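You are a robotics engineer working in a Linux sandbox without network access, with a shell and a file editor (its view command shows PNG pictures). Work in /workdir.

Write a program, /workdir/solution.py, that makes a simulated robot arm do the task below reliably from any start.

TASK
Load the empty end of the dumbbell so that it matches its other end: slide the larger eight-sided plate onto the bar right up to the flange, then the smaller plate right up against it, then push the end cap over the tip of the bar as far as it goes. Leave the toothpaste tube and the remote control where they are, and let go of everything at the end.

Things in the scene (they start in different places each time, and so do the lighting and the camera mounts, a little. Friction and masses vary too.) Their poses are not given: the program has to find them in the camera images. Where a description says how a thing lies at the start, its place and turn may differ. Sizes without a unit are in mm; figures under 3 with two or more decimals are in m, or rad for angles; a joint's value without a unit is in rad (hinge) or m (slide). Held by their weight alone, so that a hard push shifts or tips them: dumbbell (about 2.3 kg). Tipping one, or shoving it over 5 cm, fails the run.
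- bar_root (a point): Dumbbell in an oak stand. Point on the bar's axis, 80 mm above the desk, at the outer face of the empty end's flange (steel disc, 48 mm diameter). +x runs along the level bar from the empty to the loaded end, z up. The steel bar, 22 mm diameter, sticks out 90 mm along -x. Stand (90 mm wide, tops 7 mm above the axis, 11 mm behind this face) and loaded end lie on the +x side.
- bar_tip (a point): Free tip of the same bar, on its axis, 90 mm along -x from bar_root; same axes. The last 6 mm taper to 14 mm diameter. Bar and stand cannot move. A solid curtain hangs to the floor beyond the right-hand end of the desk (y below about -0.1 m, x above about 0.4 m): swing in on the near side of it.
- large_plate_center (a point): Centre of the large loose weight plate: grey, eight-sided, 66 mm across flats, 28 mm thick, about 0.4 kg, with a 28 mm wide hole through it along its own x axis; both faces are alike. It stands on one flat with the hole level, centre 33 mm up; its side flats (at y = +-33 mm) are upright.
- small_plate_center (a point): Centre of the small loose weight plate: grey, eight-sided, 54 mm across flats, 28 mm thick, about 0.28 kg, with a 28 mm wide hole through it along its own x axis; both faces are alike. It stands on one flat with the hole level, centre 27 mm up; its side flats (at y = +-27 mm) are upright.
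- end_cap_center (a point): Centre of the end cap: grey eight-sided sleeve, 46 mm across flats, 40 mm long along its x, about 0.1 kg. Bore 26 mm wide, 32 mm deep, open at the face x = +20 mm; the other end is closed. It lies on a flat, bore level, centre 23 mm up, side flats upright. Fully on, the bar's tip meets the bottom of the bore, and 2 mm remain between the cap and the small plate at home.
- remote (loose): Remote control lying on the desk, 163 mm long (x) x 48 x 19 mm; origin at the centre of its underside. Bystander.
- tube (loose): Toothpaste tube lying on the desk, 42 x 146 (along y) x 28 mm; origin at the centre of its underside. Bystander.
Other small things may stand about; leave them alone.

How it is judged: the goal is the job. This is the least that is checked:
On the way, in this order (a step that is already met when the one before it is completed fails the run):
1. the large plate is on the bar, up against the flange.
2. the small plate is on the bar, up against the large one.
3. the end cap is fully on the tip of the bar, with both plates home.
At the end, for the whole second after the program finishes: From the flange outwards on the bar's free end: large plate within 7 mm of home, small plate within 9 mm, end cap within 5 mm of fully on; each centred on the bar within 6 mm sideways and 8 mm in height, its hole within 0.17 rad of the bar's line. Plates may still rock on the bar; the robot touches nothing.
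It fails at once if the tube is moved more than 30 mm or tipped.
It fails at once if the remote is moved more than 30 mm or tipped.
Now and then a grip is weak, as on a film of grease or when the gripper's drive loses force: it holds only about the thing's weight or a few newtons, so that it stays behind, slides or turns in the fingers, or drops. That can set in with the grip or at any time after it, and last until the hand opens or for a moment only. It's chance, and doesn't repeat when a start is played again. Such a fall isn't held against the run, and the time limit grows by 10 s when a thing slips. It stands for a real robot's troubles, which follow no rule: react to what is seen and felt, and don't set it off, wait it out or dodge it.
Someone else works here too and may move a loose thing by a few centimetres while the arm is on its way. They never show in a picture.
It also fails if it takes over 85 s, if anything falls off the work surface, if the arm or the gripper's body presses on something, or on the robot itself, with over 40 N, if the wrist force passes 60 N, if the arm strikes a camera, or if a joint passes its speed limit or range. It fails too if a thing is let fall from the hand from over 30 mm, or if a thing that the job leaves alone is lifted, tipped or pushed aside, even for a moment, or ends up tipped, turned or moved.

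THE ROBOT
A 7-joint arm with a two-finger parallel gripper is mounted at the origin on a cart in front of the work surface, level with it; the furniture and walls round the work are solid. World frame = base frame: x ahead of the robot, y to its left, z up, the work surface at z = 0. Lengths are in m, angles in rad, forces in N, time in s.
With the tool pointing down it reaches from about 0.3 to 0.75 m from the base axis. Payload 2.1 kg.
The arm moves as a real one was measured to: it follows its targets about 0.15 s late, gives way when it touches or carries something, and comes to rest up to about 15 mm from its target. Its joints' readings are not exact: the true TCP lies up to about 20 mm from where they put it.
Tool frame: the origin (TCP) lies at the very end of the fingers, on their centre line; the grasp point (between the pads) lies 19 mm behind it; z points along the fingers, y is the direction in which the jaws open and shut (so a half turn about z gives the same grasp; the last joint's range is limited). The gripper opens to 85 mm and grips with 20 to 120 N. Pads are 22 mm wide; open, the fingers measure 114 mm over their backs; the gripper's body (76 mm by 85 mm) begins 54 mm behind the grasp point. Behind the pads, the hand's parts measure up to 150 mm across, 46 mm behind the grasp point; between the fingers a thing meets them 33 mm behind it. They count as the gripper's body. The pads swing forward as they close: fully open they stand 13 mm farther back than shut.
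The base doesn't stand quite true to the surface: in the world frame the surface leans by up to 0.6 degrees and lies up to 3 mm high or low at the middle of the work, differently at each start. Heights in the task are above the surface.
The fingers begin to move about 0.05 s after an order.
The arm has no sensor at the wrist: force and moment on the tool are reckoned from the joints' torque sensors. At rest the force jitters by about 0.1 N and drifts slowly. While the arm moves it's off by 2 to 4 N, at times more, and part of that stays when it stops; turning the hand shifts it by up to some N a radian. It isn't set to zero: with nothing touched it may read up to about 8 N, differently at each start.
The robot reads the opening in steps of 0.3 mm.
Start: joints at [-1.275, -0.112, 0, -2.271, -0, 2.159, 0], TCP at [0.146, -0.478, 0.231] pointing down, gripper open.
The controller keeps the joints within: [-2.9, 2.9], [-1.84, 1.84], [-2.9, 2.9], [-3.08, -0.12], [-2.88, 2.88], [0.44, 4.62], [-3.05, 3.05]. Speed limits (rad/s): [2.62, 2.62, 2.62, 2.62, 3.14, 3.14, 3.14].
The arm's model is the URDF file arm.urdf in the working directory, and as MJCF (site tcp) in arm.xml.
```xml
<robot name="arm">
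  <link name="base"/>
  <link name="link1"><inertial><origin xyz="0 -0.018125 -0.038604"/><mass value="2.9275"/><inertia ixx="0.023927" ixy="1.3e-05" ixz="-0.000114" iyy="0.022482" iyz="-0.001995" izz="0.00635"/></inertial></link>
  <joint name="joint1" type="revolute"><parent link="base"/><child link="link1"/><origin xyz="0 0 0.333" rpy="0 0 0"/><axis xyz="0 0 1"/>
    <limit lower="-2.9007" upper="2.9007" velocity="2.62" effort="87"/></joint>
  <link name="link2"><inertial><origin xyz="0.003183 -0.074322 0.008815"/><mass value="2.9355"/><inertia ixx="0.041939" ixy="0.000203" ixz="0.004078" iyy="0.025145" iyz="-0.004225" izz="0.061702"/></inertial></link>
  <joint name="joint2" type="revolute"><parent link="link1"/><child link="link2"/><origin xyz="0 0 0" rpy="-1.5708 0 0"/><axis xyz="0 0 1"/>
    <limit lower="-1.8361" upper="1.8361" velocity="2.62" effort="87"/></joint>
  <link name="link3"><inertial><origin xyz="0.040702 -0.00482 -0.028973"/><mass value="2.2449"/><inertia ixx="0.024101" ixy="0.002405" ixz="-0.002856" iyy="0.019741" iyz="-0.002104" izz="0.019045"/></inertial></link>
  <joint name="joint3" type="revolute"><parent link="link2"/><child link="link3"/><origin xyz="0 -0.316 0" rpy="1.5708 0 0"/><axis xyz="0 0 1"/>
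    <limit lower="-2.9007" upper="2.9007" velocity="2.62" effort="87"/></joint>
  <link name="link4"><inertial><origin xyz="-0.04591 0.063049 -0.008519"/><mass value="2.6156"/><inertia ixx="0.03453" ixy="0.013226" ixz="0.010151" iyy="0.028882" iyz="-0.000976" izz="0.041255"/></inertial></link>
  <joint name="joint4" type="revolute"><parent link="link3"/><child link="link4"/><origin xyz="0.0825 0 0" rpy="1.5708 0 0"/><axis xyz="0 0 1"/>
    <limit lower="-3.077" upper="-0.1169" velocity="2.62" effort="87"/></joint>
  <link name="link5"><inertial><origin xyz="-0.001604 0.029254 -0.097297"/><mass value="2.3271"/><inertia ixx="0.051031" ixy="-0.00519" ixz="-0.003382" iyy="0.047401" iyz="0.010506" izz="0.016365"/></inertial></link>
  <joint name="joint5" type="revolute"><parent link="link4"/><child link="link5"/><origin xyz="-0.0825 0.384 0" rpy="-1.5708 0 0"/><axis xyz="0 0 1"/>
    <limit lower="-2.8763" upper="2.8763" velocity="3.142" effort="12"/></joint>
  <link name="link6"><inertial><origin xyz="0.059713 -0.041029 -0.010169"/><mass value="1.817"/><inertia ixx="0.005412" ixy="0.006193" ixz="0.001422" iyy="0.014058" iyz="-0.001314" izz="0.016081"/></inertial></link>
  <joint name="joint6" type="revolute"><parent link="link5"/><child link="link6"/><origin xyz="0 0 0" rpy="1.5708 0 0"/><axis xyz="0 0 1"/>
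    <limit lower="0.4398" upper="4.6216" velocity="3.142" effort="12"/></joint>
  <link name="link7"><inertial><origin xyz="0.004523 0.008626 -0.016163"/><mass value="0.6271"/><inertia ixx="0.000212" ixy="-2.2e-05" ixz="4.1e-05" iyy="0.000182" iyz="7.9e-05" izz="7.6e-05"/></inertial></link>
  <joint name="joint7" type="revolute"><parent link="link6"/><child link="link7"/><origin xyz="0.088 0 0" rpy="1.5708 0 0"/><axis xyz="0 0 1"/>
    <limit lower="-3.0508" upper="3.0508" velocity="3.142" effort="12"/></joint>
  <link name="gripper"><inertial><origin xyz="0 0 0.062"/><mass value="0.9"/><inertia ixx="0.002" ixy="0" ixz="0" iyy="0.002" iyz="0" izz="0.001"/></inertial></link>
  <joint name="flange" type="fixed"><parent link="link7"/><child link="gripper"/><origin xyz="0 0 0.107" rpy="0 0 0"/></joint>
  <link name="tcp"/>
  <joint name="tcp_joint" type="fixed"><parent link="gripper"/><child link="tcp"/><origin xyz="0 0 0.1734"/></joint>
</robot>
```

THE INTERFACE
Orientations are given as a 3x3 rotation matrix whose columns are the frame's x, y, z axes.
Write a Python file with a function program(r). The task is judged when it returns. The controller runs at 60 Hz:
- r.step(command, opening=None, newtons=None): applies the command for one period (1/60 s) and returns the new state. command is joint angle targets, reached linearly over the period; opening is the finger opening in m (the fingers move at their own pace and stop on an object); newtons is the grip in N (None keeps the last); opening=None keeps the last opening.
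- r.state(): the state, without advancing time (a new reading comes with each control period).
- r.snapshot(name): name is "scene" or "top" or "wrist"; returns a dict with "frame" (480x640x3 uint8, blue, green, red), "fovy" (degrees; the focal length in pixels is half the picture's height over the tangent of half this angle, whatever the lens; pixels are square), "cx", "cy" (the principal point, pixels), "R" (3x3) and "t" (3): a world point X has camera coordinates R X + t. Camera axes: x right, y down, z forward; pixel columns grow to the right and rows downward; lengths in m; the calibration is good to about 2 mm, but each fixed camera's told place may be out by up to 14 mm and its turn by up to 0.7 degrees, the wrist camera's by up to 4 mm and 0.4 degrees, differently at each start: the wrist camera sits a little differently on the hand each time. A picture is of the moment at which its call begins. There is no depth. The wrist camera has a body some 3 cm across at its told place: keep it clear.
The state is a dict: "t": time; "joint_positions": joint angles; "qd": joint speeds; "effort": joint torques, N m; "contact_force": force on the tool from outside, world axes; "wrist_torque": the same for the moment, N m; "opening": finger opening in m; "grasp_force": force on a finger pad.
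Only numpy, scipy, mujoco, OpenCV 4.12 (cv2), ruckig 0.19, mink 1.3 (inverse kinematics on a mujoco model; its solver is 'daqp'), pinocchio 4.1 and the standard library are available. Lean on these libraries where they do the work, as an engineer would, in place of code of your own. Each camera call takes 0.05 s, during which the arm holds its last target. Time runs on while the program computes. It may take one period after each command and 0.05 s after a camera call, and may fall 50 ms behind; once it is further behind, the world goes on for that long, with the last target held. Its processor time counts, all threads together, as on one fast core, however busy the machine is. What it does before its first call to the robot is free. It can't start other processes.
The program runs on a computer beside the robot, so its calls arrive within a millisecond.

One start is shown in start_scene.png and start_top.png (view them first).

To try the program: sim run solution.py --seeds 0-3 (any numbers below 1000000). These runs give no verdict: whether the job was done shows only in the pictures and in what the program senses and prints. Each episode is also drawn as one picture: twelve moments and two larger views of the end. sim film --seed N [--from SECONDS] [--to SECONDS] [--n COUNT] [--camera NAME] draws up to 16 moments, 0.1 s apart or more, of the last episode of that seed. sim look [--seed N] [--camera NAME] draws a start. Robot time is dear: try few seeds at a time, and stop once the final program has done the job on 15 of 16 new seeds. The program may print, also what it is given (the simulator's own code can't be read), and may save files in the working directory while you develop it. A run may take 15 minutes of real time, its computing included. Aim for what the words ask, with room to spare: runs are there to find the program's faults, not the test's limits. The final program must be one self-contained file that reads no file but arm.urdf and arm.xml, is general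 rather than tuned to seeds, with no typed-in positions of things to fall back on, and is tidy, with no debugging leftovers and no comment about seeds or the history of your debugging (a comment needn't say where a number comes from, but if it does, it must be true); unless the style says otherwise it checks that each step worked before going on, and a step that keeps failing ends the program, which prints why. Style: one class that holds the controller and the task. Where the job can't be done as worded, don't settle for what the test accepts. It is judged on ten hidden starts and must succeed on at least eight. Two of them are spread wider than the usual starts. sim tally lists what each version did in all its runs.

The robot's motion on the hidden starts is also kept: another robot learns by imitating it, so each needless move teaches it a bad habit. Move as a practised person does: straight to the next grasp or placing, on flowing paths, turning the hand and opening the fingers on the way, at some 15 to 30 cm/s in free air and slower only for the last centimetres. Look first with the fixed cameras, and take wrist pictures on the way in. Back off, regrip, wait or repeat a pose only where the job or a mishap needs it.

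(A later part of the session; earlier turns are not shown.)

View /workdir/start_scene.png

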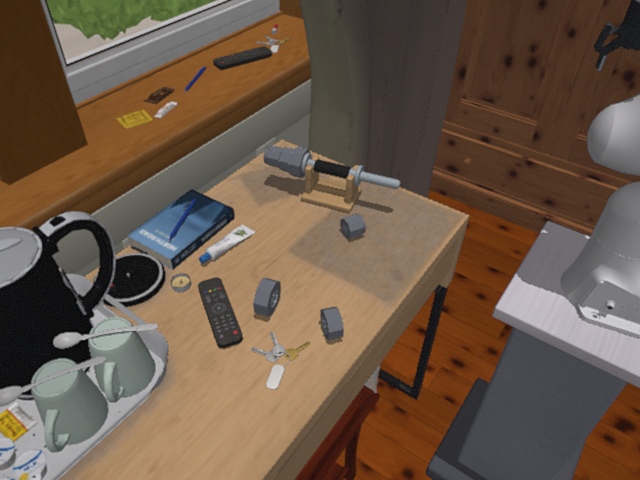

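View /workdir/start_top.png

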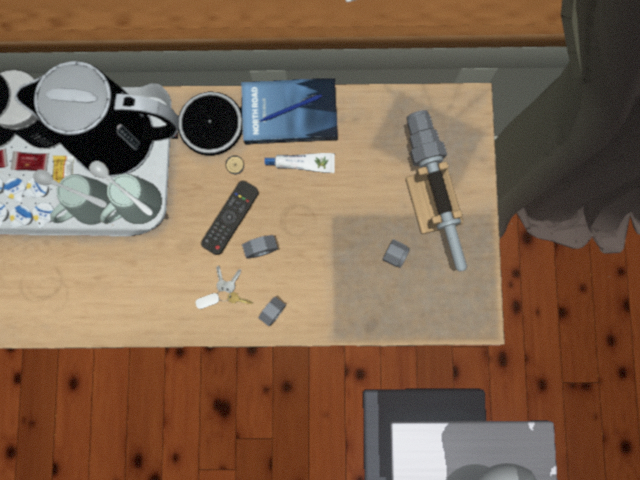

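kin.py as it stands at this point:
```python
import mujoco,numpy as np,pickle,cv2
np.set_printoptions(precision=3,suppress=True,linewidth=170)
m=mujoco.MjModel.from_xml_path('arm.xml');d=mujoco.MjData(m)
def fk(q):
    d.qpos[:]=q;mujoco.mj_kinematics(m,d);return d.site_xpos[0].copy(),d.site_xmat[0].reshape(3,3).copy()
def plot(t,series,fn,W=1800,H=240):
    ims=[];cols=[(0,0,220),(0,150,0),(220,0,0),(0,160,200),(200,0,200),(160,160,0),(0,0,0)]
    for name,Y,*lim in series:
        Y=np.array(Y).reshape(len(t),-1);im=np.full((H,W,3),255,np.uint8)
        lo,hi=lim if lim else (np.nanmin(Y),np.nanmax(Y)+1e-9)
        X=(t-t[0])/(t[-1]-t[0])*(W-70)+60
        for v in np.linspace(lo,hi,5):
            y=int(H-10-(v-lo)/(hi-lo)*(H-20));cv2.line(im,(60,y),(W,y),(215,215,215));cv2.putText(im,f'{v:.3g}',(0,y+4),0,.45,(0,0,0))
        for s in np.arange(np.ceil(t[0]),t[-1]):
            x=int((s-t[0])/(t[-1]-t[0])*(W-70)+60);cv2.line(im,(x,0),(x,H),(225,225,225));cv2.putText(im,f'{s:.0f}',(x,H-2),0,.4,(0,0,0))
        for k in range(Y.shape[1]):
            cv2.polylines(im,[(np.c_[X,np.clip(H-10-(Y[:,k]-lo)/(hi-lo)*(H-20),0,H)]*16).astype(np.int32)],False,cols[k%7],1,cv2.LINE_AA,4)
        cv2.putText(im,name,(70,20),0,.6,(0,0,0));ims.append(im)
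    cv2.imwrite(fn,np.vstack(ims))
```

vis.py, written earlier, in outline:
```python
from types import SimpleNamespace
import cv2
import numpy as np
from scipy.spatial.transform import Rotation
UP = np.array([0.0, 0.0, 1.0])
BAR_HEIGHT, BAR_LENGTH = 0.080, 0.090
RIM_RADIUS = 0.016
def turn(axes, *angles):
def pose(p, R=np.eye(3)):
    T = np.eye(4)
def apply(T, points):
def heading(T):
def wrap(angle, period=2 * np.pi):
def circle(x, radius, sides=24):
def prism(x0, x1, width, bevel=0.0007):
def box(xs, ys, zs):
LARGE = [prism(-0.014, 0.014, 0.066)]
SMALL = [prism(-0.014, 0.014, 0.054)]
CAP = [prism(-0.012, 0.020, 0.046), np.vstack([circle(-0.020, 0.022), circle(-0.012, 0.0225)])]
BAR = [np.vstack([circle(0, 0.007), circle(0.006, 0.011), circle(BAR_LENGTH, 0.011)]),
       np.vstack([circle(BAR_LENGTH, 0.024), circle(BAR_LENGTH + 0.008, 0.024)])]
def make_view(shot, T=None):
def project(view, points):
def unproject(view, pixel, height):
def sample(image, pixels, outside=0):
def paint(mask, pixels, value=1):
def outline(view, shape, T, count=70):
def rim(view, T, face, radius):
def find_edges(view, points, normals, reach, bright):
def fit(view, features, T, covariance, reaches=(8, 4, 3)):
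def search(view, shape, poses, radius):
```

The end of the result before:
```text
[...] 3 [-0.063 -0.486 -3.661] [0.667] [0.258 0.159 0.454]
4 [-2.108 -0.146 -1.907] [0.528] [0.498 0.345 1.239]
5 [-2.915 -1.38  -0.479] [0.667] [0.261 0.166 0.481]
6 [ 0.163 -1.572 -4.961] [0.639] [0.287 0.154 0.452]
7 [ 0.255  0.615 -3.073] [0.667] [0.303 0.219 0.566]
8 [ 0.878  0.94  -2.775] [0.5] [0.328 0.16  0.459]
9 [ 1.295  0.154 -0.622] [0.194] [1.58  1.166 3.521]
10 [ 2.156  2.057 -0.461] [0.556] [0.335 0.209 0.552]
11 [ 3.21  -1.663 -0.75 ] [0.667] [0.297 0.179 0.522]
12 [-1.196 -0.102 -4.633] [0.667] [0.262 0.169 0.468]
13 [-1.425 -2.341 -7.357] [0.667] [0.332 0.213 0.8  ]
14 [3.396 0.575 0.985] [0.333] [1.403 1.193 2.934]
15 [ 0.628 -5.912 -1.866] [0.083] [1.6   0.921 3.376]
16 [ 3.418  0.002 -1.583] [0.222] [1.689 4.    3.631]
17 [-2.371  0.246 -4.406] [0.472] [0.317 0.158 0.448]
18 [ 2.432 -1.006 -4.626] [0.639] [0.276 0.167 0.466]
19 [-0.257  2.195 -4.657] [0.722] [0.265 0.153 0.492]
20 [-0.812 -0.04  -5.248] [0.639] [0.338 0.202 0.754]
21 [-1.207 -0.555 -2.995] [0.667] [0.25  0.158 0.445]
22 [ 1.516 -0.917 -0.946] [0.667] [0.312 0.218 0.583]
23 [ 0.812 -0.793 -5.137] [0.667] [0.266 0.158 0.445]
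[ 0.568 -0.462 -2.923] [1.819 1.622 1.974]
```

```bash
cd /workdir; cat > t9.py <<'E'
from kin import *
from vis import *
from scipy.optimize import minimize
def padf(v,T,g):
    A=[];zt,y0,xf=g
    for sg in (1,-1):
        y=sg*y0
        for a,b in (((-.011,y+sg*.002,zt),(-.011,y+sg*.005,zt)),((-.005,y,zt),(.005,y,zt)),((xf,y,-.019),(xf,y,-.024))):
            P=apply(T,np.linspace(a,b,6));px=project(v,P);n=(px[-1]-px[0])[::-1]*[1,-1];n/=np.linalg.norm(n)
            n*=np.sign(n@(px[0]-project(v,apply(T,np.array([0,y+sg*.004,-.025])))))
            A.append((P,np.tile(n,(6,1)),False))
    return A
V=[]
for i in range(24):
    d0=pickle.load(open(f'data/s_{i}.pkl','rb'));w=d0['wrist'];v=make_view(w);v=make_view(w,v.T@pose(*fk(d0['state']['joint_positions'])));v.warmth=(v.image[...,2]-v.image[...,0])/400;V.append(v)
for g in ((-.013,.0427,.011),(-.014,.0427,.011),(-.0145,.0425,.0105),(-.013,.0427,.010)):
  O=[];E=[]
  for v in V:
    r=fit(v,lambda T:padf(v,T,g),np.eye(4),spread(.004,.004,.004,.003,.003,.003),(20,8,4,3));O.append(np.r_[r.T[:3,3]*1000,np.mean(r.support)])
    E.append([np.median(find_edges(v,p,n,6,b)[0]) for p,n,b in padf(v,r.T,g)])
  print(g,np.mean(O,0),np.std(O,0),np.median(E,0),np.std(E,0))
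print(np.array(O))
ims=[]
for v in V[:6]:
    r=fit(v,lambda T:padf(v,T,g),np.eye(4),spread(.004,.004,.004,.003,.003,.003),(20,8,4,3))
    im=cv2.resize(v.image[280:400,110:470].astype(np.uint8),None,fx=2.5,fy=2.5,interpolation=cv2.INTER_CUBIC)
    for pts,n,b in padf(v,r.T,g):
        for p in project(v,pts): cv2.circle(im,tuple(((p-[110,280])*2.5+1).astype(int)),1,(0,255,0),-1)
    ims.append(im)
cv2.imwrite('m.png',np.vstack([np.hstack(ims[i*2:i*2+2]) for i in range(3)]))
E
python t9.py
```

View /workdir/m.png

```text
(-0.013, 0.0427, 0.011) [ 0.724 -0.239 -2.478  0.644] [1.579 1.404 1.631 0.055] [-0.205 -0.093 -3.188 -0.066  0.009 -2.206] [0.42  0.05  0.416 0.374 0.118 0.277]
(-0.014, 0.0427, 0.011) [ 0.71  -0.244 -1.505  0.646] [1.577 1.404 1.632 0.05 ] [-0.2   -0.086 -3.182 -0.075  0.051 -2.197] [0.426 0.057 0.437 0.369 0.131 0.297]
(-0.0145, 0.0425, 0.0105) [ 0.399 -0.319 -1.652  0.65 ] [1.57  1.395 1.615 0.049] [-0.199 -0.083 -2.504 -0.08   0.133 -1.598] [0.487 0.042 0.495 0.38  0.15  0.296]
(-0.013, 0.0427, 0.01) [ 0.591 -0.275 -2.636  0.804] [1.579 1.407 1.616 0.058] [-0.271 -0.043 -1.272 -0.138  0.313 -0.845] [0.464 0.075 0.463 0.414 0.089 0.298]
[[ 2.01  -1.613 -2.966  0.75 ]
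 [ 1.437  2.236 -2.605  0.833]
 [ 2.987 -1.026 -1.235  0.833]
 [-0.129 -0.512 -3.546  0.778]
 [-1.007 -0.44   1.205  0.861]
 [-2.895 -1.345 -0.23   0.861]
 [ 0.126 -1.577 -4.653  0.861]
 [ 0.266  0.672 -2.753  0.806]
 [ 0.79   0.945 -2.597  0.667]
 [ 0.205 -1.987 -2.805  0.806]
 [ 2.027  2.068 -0.18   0.833]
 [ 3.307 -1.608 -0.379  0.833]
 [-1.181 -0.074 -4.397  0.75 ]
 [ 0.313 -2.478 -3.43   0.833]
 [ 1.745 -1.33  -2.574  0.889]
 [-0.405  3.195 -4.319  0.75 ]
 [ 2.398  0.264 -3.811  0.806]
 [-2.446  0.213 -4.22   0.667]
 [ 2.459 -1.012 -4.392  0.833]
 [ 0.921  1.578 -1.823  0.722]
 [-0.046 -0.518 -3.357  0.833]
 [-1.163 -0.54  -2.777  0.833]
 [ 1.598 -0.881 -0.557  0.833]
 [ 0.87  -0.819 -4.864  0.833]]
```

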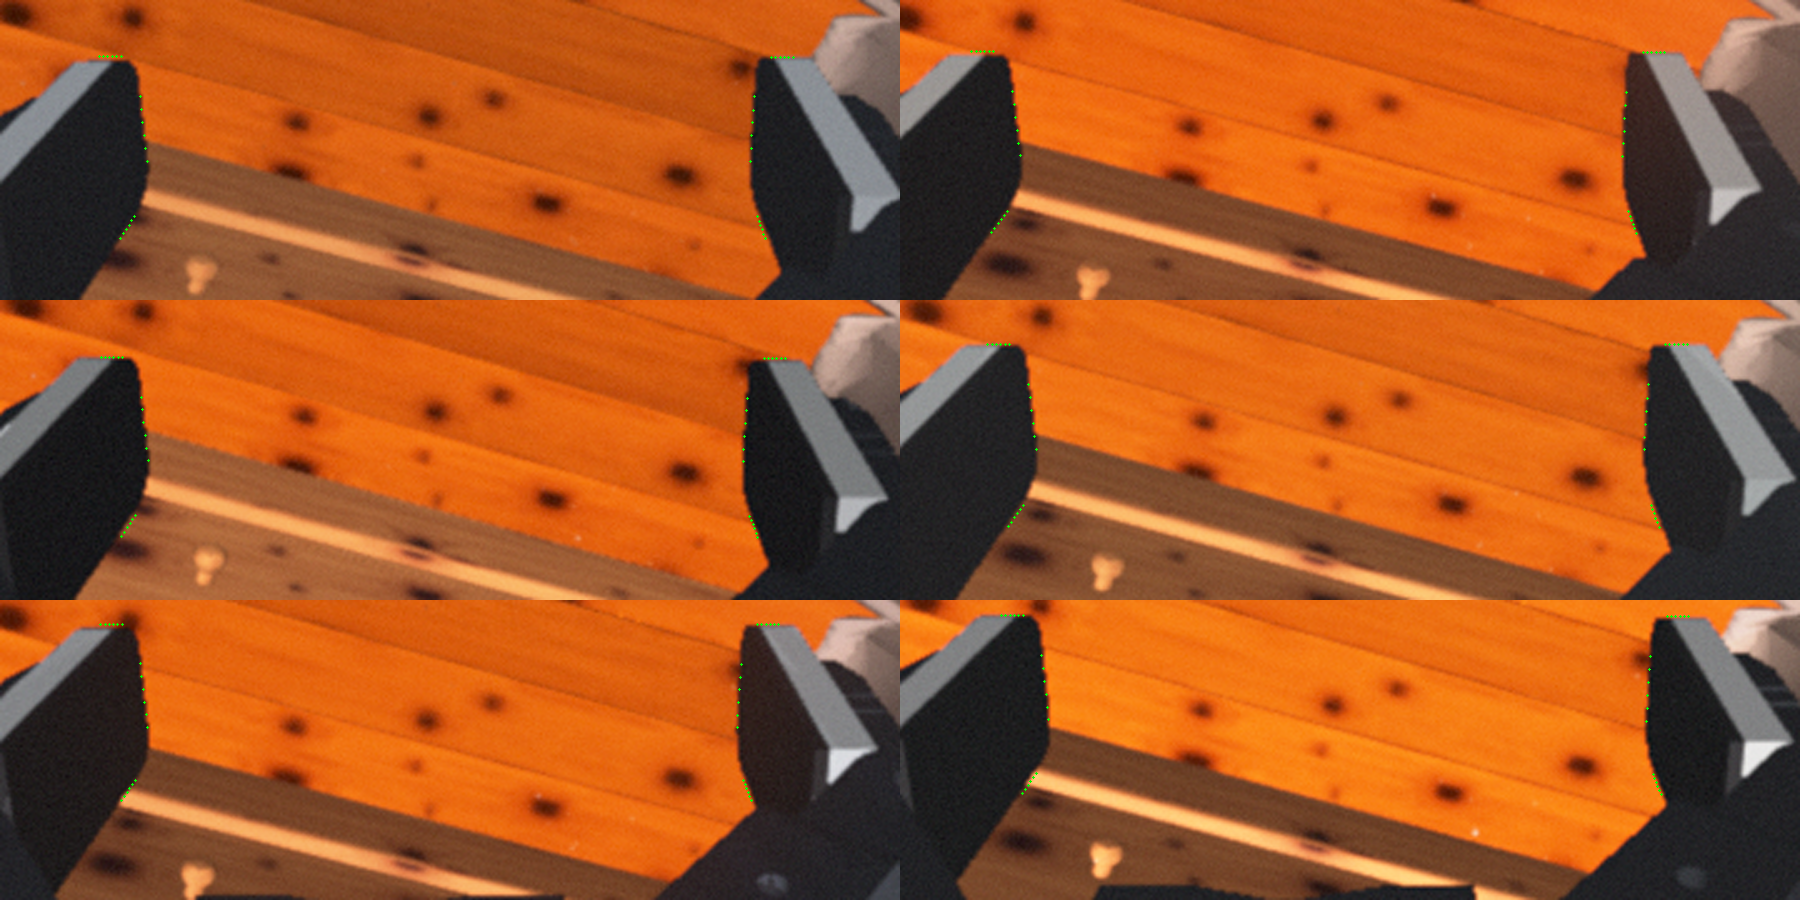

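```bash
cd /workdir; cat >> vis.py <<'E'


def find_dumbbell(view):
    """Pose of the bar's tip from an overhead view, by matching the dumbbell's plan at the bar's height."""
    cell, size, half = 0.004, 250, 50
    grid = np.stack(np.meshgrid(np.arange(size), np.arange(size)), -1) * cell + [0.1, -0.35]
    pixels = project(view, np.dstack([grid, np.full((size, size), BAR_HEIGHT)]))
    grey = sample(cv2.blur(np.clip((0.075 - view.warmth) / 0.045, -1, 1), (2, 2)), pixels)
    dark = sample(cv2.blur(np.clip((150 - view.image.sum(2)) / 40, -1, 1), (2, 2)), pixels)
    local = np.stack(np.meshgrid(*[np.arange(-half, half + 1) * cell] * 2), -1)
    best = (0.0, None)
    for yaw in np.arange(-1.2, 1.21, 0.06):
        x, y = np.moveaxis(local @ turn("z", yaw)[:2, :2], -1, 0)
        x, y = x + 0.16, np.abs(y)
        steel = (x > 0) & (x < 0.1) & (y < 0.010) | (x > 0.235) & (x < 0.325) & (y < 0.022)
        wood = (x > -0.02) & (x < 0.085) & (y < 0.026) & ((y > 0.014) | (x < -0.003))
        grip = (x > 0.125) & (x < 0.195) & (y < 0.009)
        score = sum(cv2.matchTemplate(image, template.astype(np.float32), cv2.TM_CCORR) for image, template
                    in ((grey, steel / steel.sum() - wood / wood.sum()), (dark, grip / grip.sum()))) / 3
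        _, top, _, (col, row) = cv2.minMaxLoc(score)
        if top > best[0]:
            best = (top, pose(np.r_[grid[row + half, col + half], BAR_HEIGHT], turn("z", yaw)) @ pose([-0.16, 0, 0]))
    if best[0] < 0.5:
        return None
    return fit(view, lambda T: [(*outline(view, BAR, T), False)], best[1],
               spread(0.01, 0.01, 1e-4, 1e-4, 1e-4, 0.05), (4, 3)).T


def grey_spots(view):
    """Pixels at the middle of grey patches about as thick as a loose part."""
    brightness = view.image.sum(2)
    grey = ((view.warmth < 0.07) & (view.warmth > -0.15) & (brightness > 60) & (brightness < 600))
    depth = cv2.distanceTransform(cv2.morphologyEx(grey.astype(np.uint8), cv2.MORPH_CLOSE, np.ones((2, 2))), cv2.DIST_L2, 5)
    depth = cv2.GaussianBlur(depth, (0, 0), 1.5)
    scale = view.f / np.linalg.inv(view.T)[2, 3]
    peaks = (depth == cv2.dilate(depth, np.ones((15, 15)))) & (depth > 0.008 * scale) & (depth < 0.036 * scale)
    return np.argwhere(peaks)[:, ::-1]
E
cat > t10.py <<'E'
from kin import *
from vis import *
import time,itertools
P={'L':(LARGE,.033),'S':(SMALL,.027),'C':(CAP,.023)}
ims=[];caps=[];out={}
for i in range(24):
    d0=pickle.load(open(f'data/s_{i}.pkl','rb'));v=make_view(d0['top']);vs=make_view(d0['scene']);t0=time.time()
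    B=find_dumbbell(v);t1=time.time()
    spots=[p for p in grey_spots(v) if .25<np.hypot(*unproject(v,p,.03)[:2])<.85]
    tab=[]
    for p in spots:
        row=[]
        for k,(sh,h) in P.items():
            sc,T=search(v,sh,[pose(unproject(v,p,h),turn('z',a)) for a in np.arange(12)*np.pi/12],.012)
            if sc<.55: row.append((0,T,0));continue
            r=fit(v,lambda T:[(*outline(v,sh,T,40),False)],T,spread(.01,.01,1e-4,1e-4,1e-4,.2),(3,2))
            row.append((sc,r.T,r.support[0]))
        if max(r[0] for r in row)>0: tab.append(row)
    best=max(itertools.permutations(range(len(tab)),3),key=lambda a:sum(tab[j][k][0]+tab[j][k][2] for k,j in enumerate(a)))
    print(i,B[:3,3],round(heading(B),2),len(spots),len(tab),round(t1-t0,2),round(time.time()-t1,2),' | '.join(' '.join(f'{r[0]:.2f}/{r[2]:.2f}' for r in tab[j]) for j in list(best)+[j for j in range(len(tab)) if j not in best]))
    im=cv2.resize(d0['top']['frame'],None,fx=1,fy=1)
    for sh,T,c in [(BAR,B,(0,255,0))]+[(P[k][0],tab[j][n][1],[(0,0,255),(0,255,0),(255,0,0)][n]) for n,(k,j) in enumerate(zip(P,best))]:
        for p in project(v,outline(v,sh,T)[0]): cv2.circle(im,tuple(np.round(p).astype(int)),0,c)
    ims.append(im[70:360,180:520]);out[i]=(B,[tab[j][n][1] for n,j in enumerate(best)])
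    T=tab[best[2]][2][1]
    caps.append(np.hstack([cv2.resize(cv2.getRectSubPix(x.image,(40,40),tuple(project(x,T[:3,3]))).clip(0,170).__mul__(1.5).astype(np.uint8),None,fx=6,fy=6,interpolation=cv2.INTER_CUBIC) for x in (v,vs)]))
    a=project(v,apply(T,np.array([.03,0,0])))-project(v,T[:3,3]);cv2.circle(caps[-1],tuple((120+a*6).astype(int)),5,(0,0,255),-1);cv2.putText(caps[-1],str(i),(5,20),0,.7,(255,0,0),2)
pickle.dump(out,open('data/top.pkl','wb'))
cv2.imwrite('m.png',np.vstack([np.hstack(ims[i*6:i*6+6]) for i in range(4)]))
cv2.imwrite('m2.png',np.vstack([np.hstack(caps[i*4:i*4+4]) for i in range(6)]))
E
python t10.py
```

View /workdir/m.png

View /workdir/m2.png

```text
0 [0.402 0.147 0.08 ] 0.01 16 10 0.13 0.83 0.92/1.00 0.77/0.82 0.58/0.42 | 0.70/0.72 0.83/1.00 0.65/0.48 | 0.60/0.30 0.62/0.40 0.90/0.96 | 0.58/0.53 0.00/0.00 0.00/0.00 | 0.57/0.42 0.00/0.00 0.00/0.00 | 0.57/0.42 0.00/0.00 0.00/0.00 | 0.61/0.45 0.00/0.00 0.00/0.00 | 0.64/0.23 0.64/0.42 0.00/0.00 | 0.64/0.23 0.64/0.42 0.00/0.00 | 0.64/0.23 0.64/0.42 0.00/0.00
1 [0.507 0.044 0.08 ] 0.38 14 4 0.12 0.7 0.87/1.00 0.74/0.75 0.60/0.46 | 0.71/0.68 0.86/1.00 0.68/0.31 | 0.00/0.00 0.60/0.30 0.90/1.00 | 0.00/0.00 0.00/0.00 0.55/0.58
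2 [0.535 0.059 0.08 ] 0.03 10 3 0.12 0.49 0.85/1.00 0.73/0.82 0.00/0.00 | 0.69/0.45 0.90/1.00 0.67/0.38 | 0.00/0.00 0.62/0.55 0.85/1.00
3 [0.419 0.093 0.08 ] 0.24 17 5 0.12 0.83 0.84/1.00 0.68/0.68 0.61/0.50 | 0.71/0.62 0.84/1.00 0.62/0.38 | 0.00/0.00 0.60/0.50 0.92/1.00 | 0.00/0.00 0.00/0.00 0.55/0.62 | 0.56/0.42 0.57/0.45 0.00/0.00
4 [0.42  0.023 0.08 ] 0.02 14 6 0.12 0.79 0.89/1.00 0.73/0.75 0.60/0.48 | 0.72/0.55 0.89/1.00 0.70/0.42 | 0.00/0.00 0.57/0.28 0.87/0.96 | 0.59/0.53 0.00/0.00 0.55/0.67 | 0.57/0.42 0.00/0.00 0.00/0.00 | 0.61/0.55 0.00/0.00 0.00/0.00
5 [0.418 0.144 0.08 ] 0.11 13 5 0.13 0.69 0.87/0.97 0.74/0.85 0.57/0.35 | 0.71/0.72 0.85/1.00 0.65/0.35 | 0.00/0.00 0.56/0.30 0.84/0.88 | 0.56/0.53 0.00/0.00 0.00/0.00 | 0.56/0.28 0.61/0.25 0.00/0.00
6 [0.435 0.125 0.08 ] 0.16 14 6 0.12 0.72 0.87/1.00 0.76/0.82 0.56/0.46 | 0.72/0.68 0.88/1.00 0.60/0.35 | 0.00/0.00 0.62/0.50 0.86/1.00 | 0.57/0.42 0.57/0.72 0.57/0.42 | 0.58/0.42 0.60/0.25 0.00/0.00 | 0.00/0.00 0.56/0.30 0.00/0.00
7 [0.486 0.042 0.08 ] 0.1 11 7 0.11 0.51 0.87/1.00 0.73/0.78 0.60/0.38 | 0.70/0.57 0.88/1.00 0.66/0.31 | 0.00/0.00 0.59/0.28 0.89/0.96 | 0.57/0.47 0.00/0.00 0.56/0.67 | 0.61/0.42 0.00/0.00 0.00/0.00 | 0.57/0.28 0.57/0.30 0.00/0.00 | 0.62/0.45 0.00/0.00 0.00/0.00
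8 [ 0.461 -0.033  0.08 ] 0.31 12 3 0.12 0.55 0.87/0.97 0.74/0.85 0.58/0.46 | 0.74/0.60 0.91/1.00 0.64/0.44 | 0.00/0.00 0.60/0.38 0.87/0.96
9 [0.55  0.071 0.08 ] 0.31 13 3 0.09 0.61 0.88/1.00 0.68/0.72 0.61/0.38 | 0.71/0.72 0.88/1.00 0.64/0.31 | 0.00/0.00 0.57/0.30 0.89/1.00
10 [0.427 0.054 0.08 ] 0.06 14 4 0.13 0.65 0.87/1.00 0.79/0.85 0.57/0.31 | 0.72/0.62 0.89/1.00 0.63/0.42 | 0.00/0.00 0.00/0.00 0.85/1.00 | 0.00/0.00 0.55/0.45 0.00/0.00
11 [0.415 0.077 0.08 ] 0.01 11 5 0.1 0.52 0.89/1.00 0.77/0.82 0.58/0.36 | 0.80/0.55 0.86/1.00 0.67/0.42 | 0.00/0.00 0.63/0.30 0.88/0.92 | 0.59/0.55 0.00/0.00 0.55/0.62 | 0.56/0.40 0.00/0.00 0.00/0.00
12 [0.431 0.041 0.08 ] 0.07 11 3 0.11 0.47 0.78/1.00 0.62/0.85 0.59/0.42 | 0.69/0.53 0.83/0.97 0.64/0.38 | 0.00/0.00 0.59/0.35 0.90/1.00
13 [0.548 0.167 0.08 ] 0.1 12 5 0.14 0.58 0.85/1.00 0.71/0.82 0.61/0.46 | 0.71/0.53 0.88/1.00 0.69/0.40 | 0.58/0.45 0.61/0.42 0.87/0.96 | 0.00/0.00 0.00/0.00 0.57/0.27 | 0.60/0.25 0.63/0.33 0.00/0.00
14 [ 0.439 -0.018  0.08 ] 0.36 11 6 0.09 0.49 0.87/0.97 0.73/0.85 0.60/0.42 | 0.73/0.68 0.91/1.00 0.66/0.32 | 0.62/0.42 0.66/0.33 0.89/1.00 | 0.56/0.55 0.00/0.00 0.00/0.00 | 0.57/0.53 0.00/0.00 0.00/0.00 | 0.58/0.53 0.00/0.00 0.00/0.00
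15 [0.442 0.04  0.08 ] 0.02 7 3 0.12 0.4 0.85/0.95 0.76/0.82 0.57/0.27 | 0.71/0.68 0.86/0.85 0.69/0.46 | 0.58/0.42 0.67/0.40 0.82/0.92
16 [0.443 0.098 0.08 ] 0.13 9 3 0.09 0.45 0.91/1.00 0.77/0.82 0.58/0.38 | 0.74/0.70 0.90/0.97 0.59/0.32 | 0.00/0.00 0.59/0.35 0.88/0.96
17 [0.455 0.086 0.08 ] 0.14 11 4 0.12 0.57 0.75/0.93 0.77/0.68 0.56/0.38 | 0.66/0.68 0.82/0.97 0.65/0.38 | 0.00/0.00 0.60/0.40 0.77/0.85 | 0.57/0.55 0.00/0.00 0.00/0.00
18 [0.463 0.156 0.08 ] 0.02 15 6 0.14 0.72 0.85/1.00 0.73/0.82 0.56/0.35 | 0.70/0.55 0.86/1.00 0.65/0.40 | 0.00/0.00 0.58/0.47 0.91/0.96 | 0.56/0.30 0.00/0.00 0.00/0.00 | 0.56/0.30 0.00/0.00 0.00/0.00 | 0.63/0.42 0.63/0.33 0.00/0.00
19 [0.496 0.019 0.08 ] 0.03 18 3 0.11 0.79 0.81/1.00 0.74/0.82 0.55/0.27 | 0.66/0.65 0.82/1.00 0.64/0.46 | 0.57/0.40 0.66/0.28 0.81/0.81
20 [0.415 0.057 0.08 ] 0.22 12 6 0.13 0.6 0.88/0.97 0.76/0.85 0.59/0.27 | 0.77/0.55 0.85/1.00 0.65/0.38 | 0.00/0.00 0.57/0.28 0.88/1.00 | 0.00/0.00 0.00/0.00 0.57/0.64 | 0.00/0.00 0.00/0.00 0.56/0.64 | 0.00/0.00 0.55/0.25 0.00/0.00
21 [0.439 0.133 0.08 ] 0.04 14 4 0.12 0.66 0.82/0.97 0.71/0.82 0.57/0.42 | 0.74/0.75 0.88/1.00 0.63/0.31 | 0.00/0.00 0.58/0.33 0.85/0.96 | 0.59/0.23 0.61/0.45 0.00/0.00
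22 [0.459 0.062 0.08 ] 0.26 8 3 0.12 0.4 0.90/1.00 0.75/0.82 0.58/0.46 | 0.76/0.75 0.89/1.00 0.63/0.31 | 0.00/0.00 0.56/0.28 0.89/1.00
23 [ 0.469 -0.012  0.08 ] 0.04 14 4 0.12 0.61 0.89/1.00 0.72/0.78 0.59/0.44 | 0.71/0.60 0.81/1.00 0.61/0.31 | 0.00/0.00 0.61/0.33 0.89/0.96 | 0.57/0.57 0.00/0.00 0.00/0.00
```

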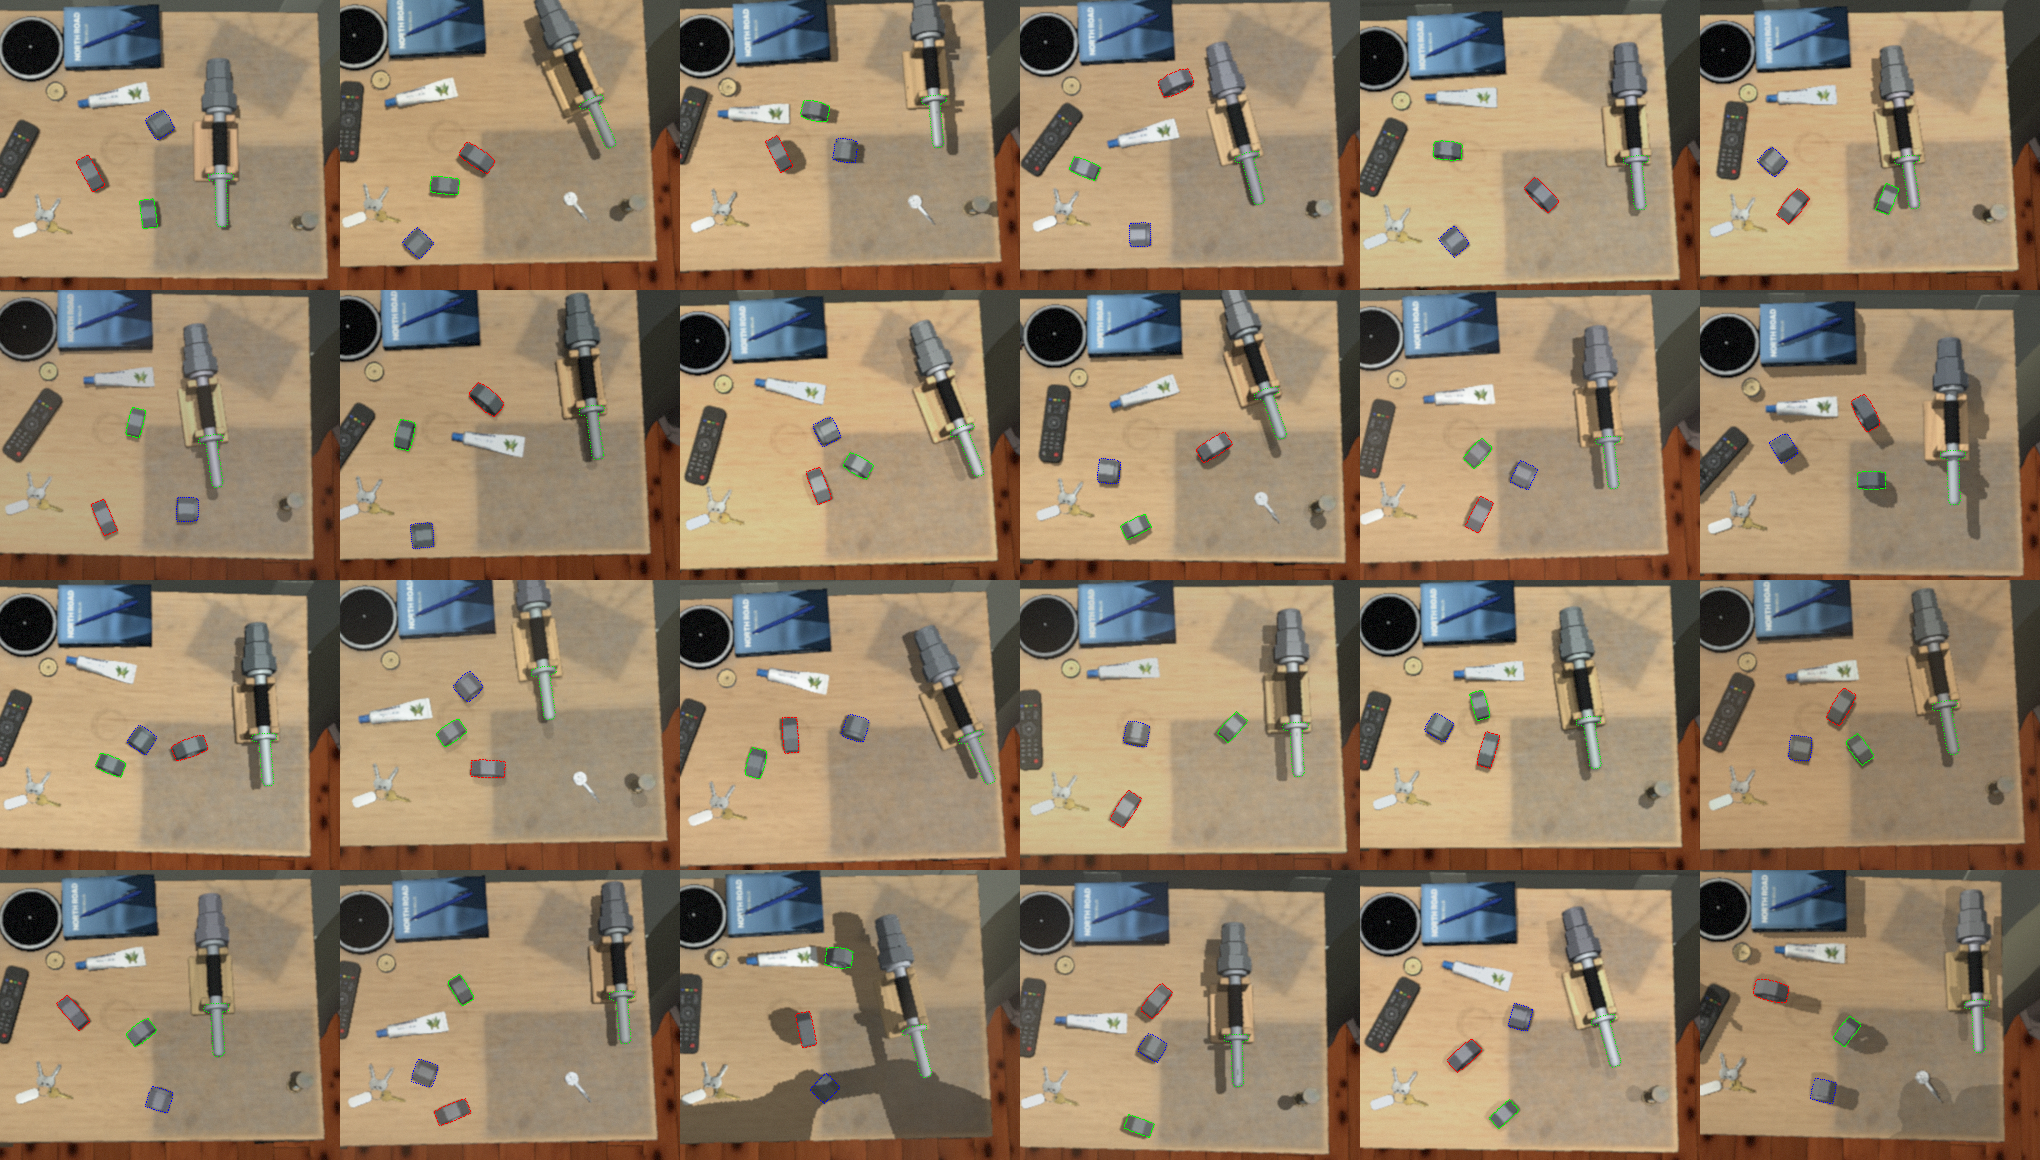

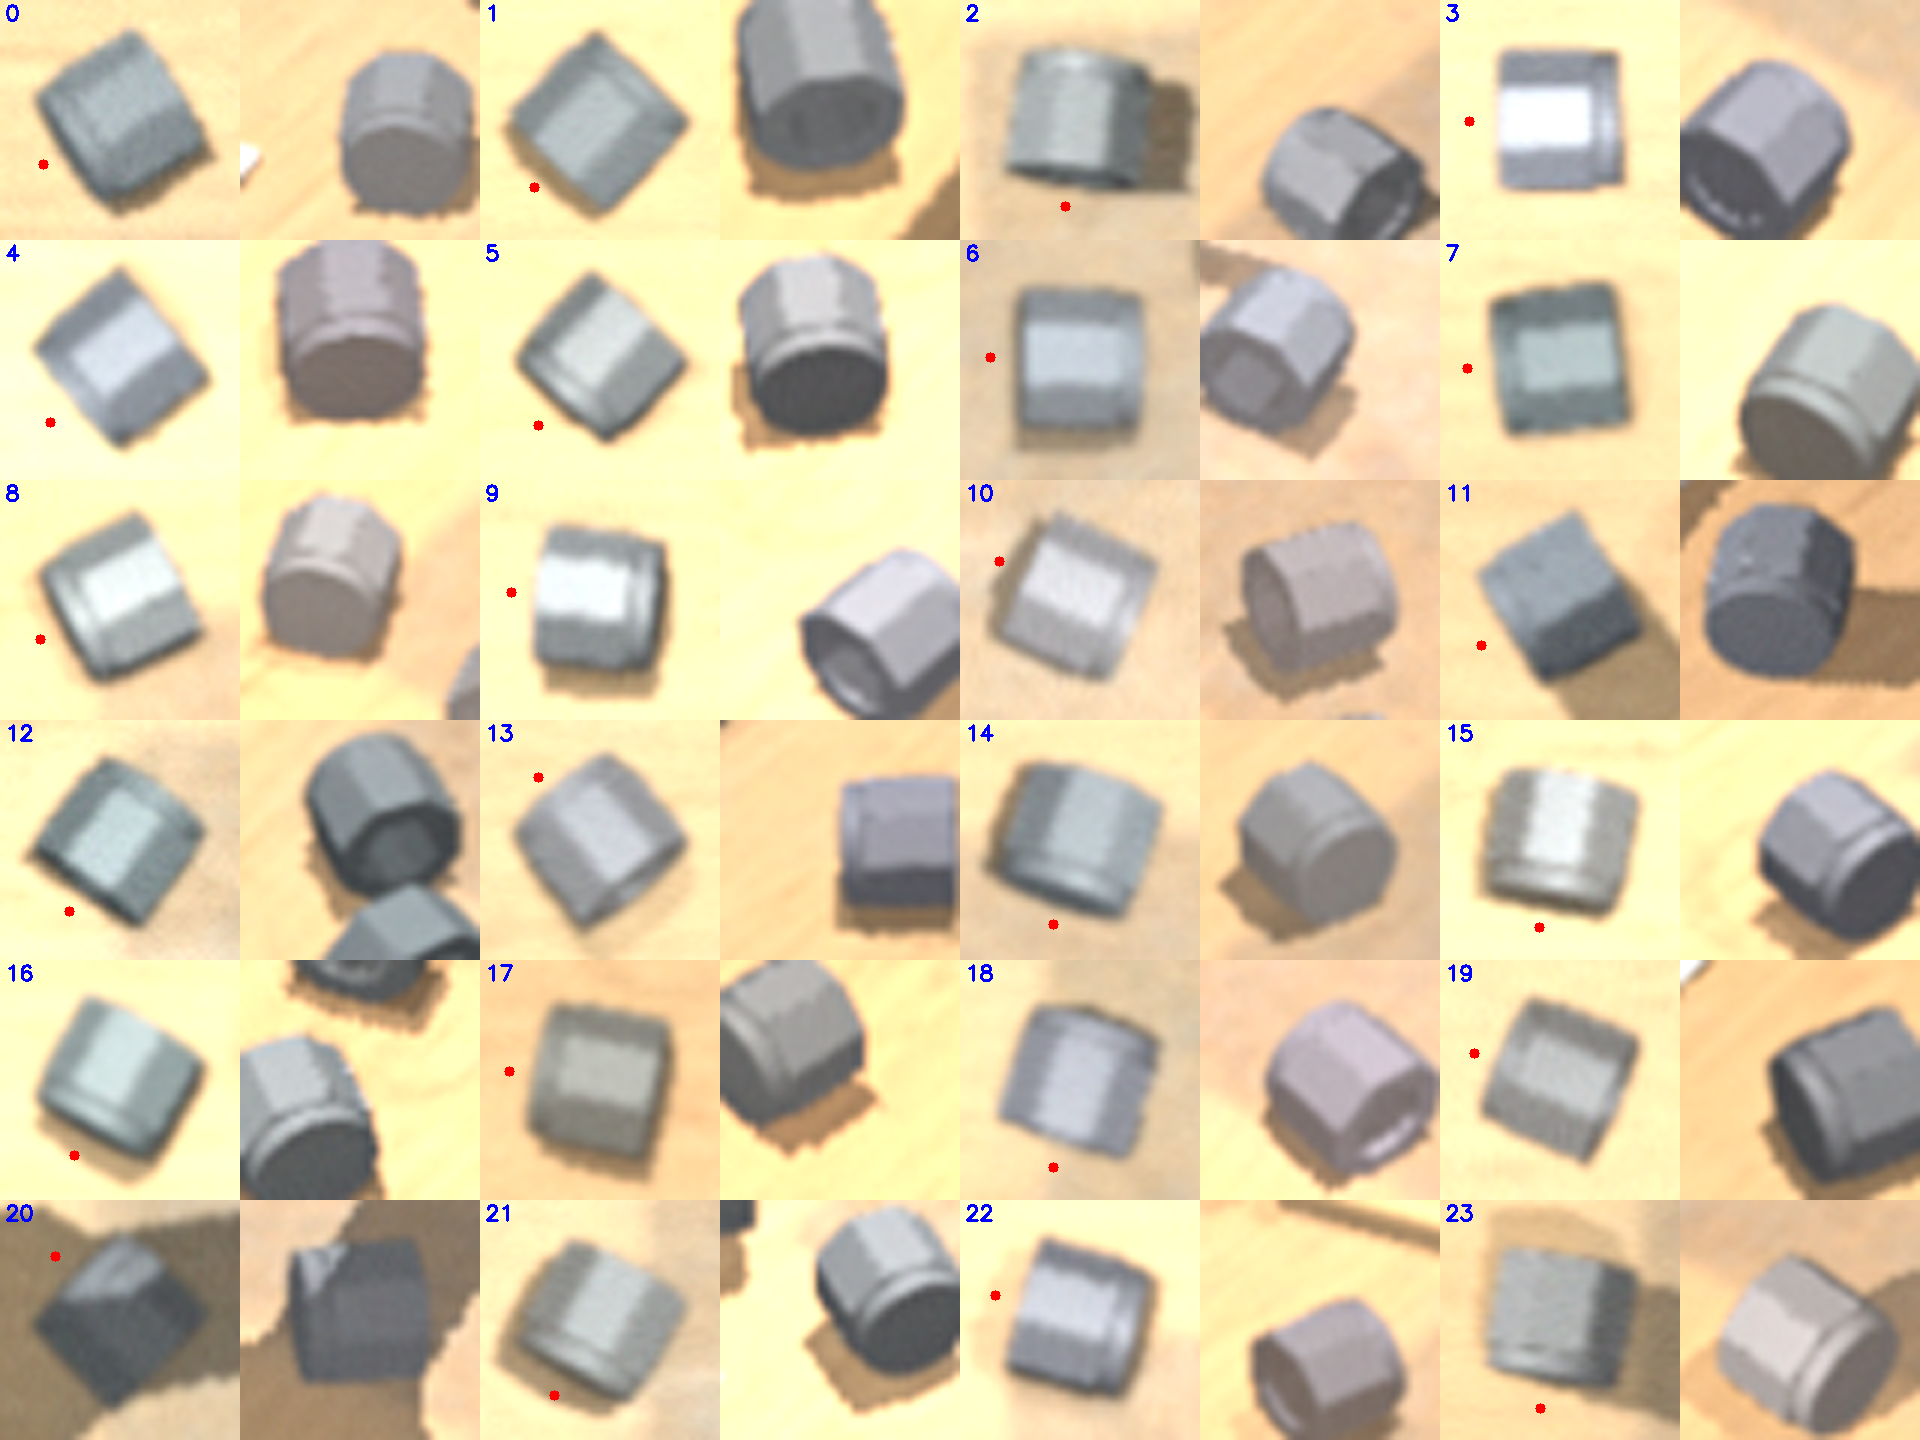

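```bash
cd /workdir; cat >> vis.py <<'E'


def seam_evidence(view, T):
    """Positive if the groove round the cap's closed end shows at -x of pose T, negative if at +x."""
    ring = circle(0, 0.0228, 32)
    camera = apply(np.linalg.inv(view.T @ T), np.zeros(3))
    ring = ring[ring[:, 1:] @ camera[1:] > 0.6 * 0.0228 * np.linalg.norm(camera[1:])]
    if not len(ring):
        return 0.0
    evidence = 0.0
    for end in (-1, 1):
        points = ring[:, None] + end * np.linspace(0.008, 0.016, 17)[:, None] * [1, 0, 0]
        pixels = project(view, apply(T, points))
        if sample(view.hidden, pixels, 1).any():
            return 0.0
        level = np.log(sample(view.image, pixels).sum(2) + 30)
        profile = (level - level.mean(1, keepdims=True)).mean(0)
        flanks = np.minimum(np.maximum.accumulate(profile), np.maximum.accumulate(profile[::-1])[::-1])
        evidence -= end * ((flanks - profile).max() + 0.2 * np.median(np.ptp(level[:, 2:-4], axis=1)))
    return evidence
E
cat > t11.py <<'E'
from kin import *
from vis import *
out=pickle.load(open('data/top.pkl','rb'));gt='NYYYNNYNNYYNYNNNNNYNNNYN'
for i in range(24):
    d0=pickle.load(open(f'data/s_{i}.pkl','rb'));v=make_view(d0['top']);vs=make_view(d0['scene']);T=out[i][1][2]
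    sc,Ts=search(vs,CAP,[T],.045)
    e=[]
    for vv,TT in ((v,T),(vs,Ts)):
        SYM=[prism(-.02,.02,.045,.001)]
        r=fit(vv,lambda T:[(*outline(vv,SYM,T,40),False)],TT,spread(.01,.01,1e-4,1e-4,1e-4,.05),(3,2));e+=[seam_evidence(vv,r.T),r.support[0]]
    s=1 if gt[i]=='Y' else -1
    print(i,round(sc,2),np.array(e)*[s,1,s,1],'OK' if (e[0]+e[2])*s>0 else 'BAD')
d0=pickle.load(open(f'data/s_0.pkl','rb'));v=make_view(d0['top']);vs=make_view(d0['scene'])
for z in (.08,.1,.12): print(z,unproject(v,np.array([220+805/3,90+600/3]),z),unproject(vs,np.array([190+672/3,120+150/3]),z))
print(unproject(v,np.array([220+768/3,90+610/3]),0),unproject(vs,np.array([190+662/3,120+250/3]),0))
b=unproject(vs,np.array([190+662/3,120+250/3]),0)
for z in (.08,.09,.1,.11): print(z,project(vs,b+[0,0,z]),[190+672/3,120+150/3])
E
python t11.py
```

```text
0 0.91 [0.017 0.975 0.042 1.   ] OK
1 0.86 [0.041 1.    0.048 0.95 ] OK
2 0.92 [0.056 0.95  0.018 0.975] OK
3 0.93 [0.082 1.    0.026 0.925] OK
4 0.72 [0.041 0.975 0.096 0.975] OK
5 0.9 [0.046 0.925 0.096 0.975] OK
6 0.89 [0.012 1.    0.007 1.   ] OK
7 0.76 [0.056 0.975 0.165 0.95 ] OK
8 0.71 [0.074 1.    0.056 1.   ] OK
9 0.91 [0.073 0.95  0.051 0.9  ] OK
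10 0.79 [0.037 0.975 0.006 0.975] OK
11 0.89 [0.027 0.975 0.009 1.   ] OK
12 0.79 [0.047 0.95  0.018 0.9  ] OK
13 0.88 [0.022 0.95  0.048 1.   ] OK
14 0.84 [0.065 1.    0.031 0.95 ] OK
15 0.87 [0.083 0.95  0.103 0.9  ] OK
16 0.91 [0.078 1.    0.102 0.95 ] OK
17 0.84 [0.031 0.9   0.029 0.975] OK
18 0.84 [0.035 0.975 0.03  0.95 ] OK
19 0.87 [0.024 0.85  0.093 0.875] OK
20 0.83 [-0.006  1.     0.03   1.   ] OK
21 0.9 [0.052 0.975 0.072 0.975] OK
22 0.64 [0.044 0.95  0.015 0.925] OK
23 0.83 [0.075 1.    0.104 0.95 ] OK
0.08 [ 0.413 -0.017  0.08 ] [ 0.404 -0.035  0.08 ]
0.1 [ 0.412 -0.012  0.1  ] [ 0.393 -0.008  0.1  ]
0.12 [ 0.41  -0.007  0.12 ] [0.383 0.018 0.12 ]
[ 0.413 -0.011  0.   ] [ 0.394 -0.016  0.   ]
0.08 [414.492 175.554] [414.0, 170.0]
0.09 [414.995 171.899] [414.0, 170.0]
0.1 [415.504 168.201] [414.0, 170.0]
0.11 [416.019 164.46 ] [414.0, 170.0]
```

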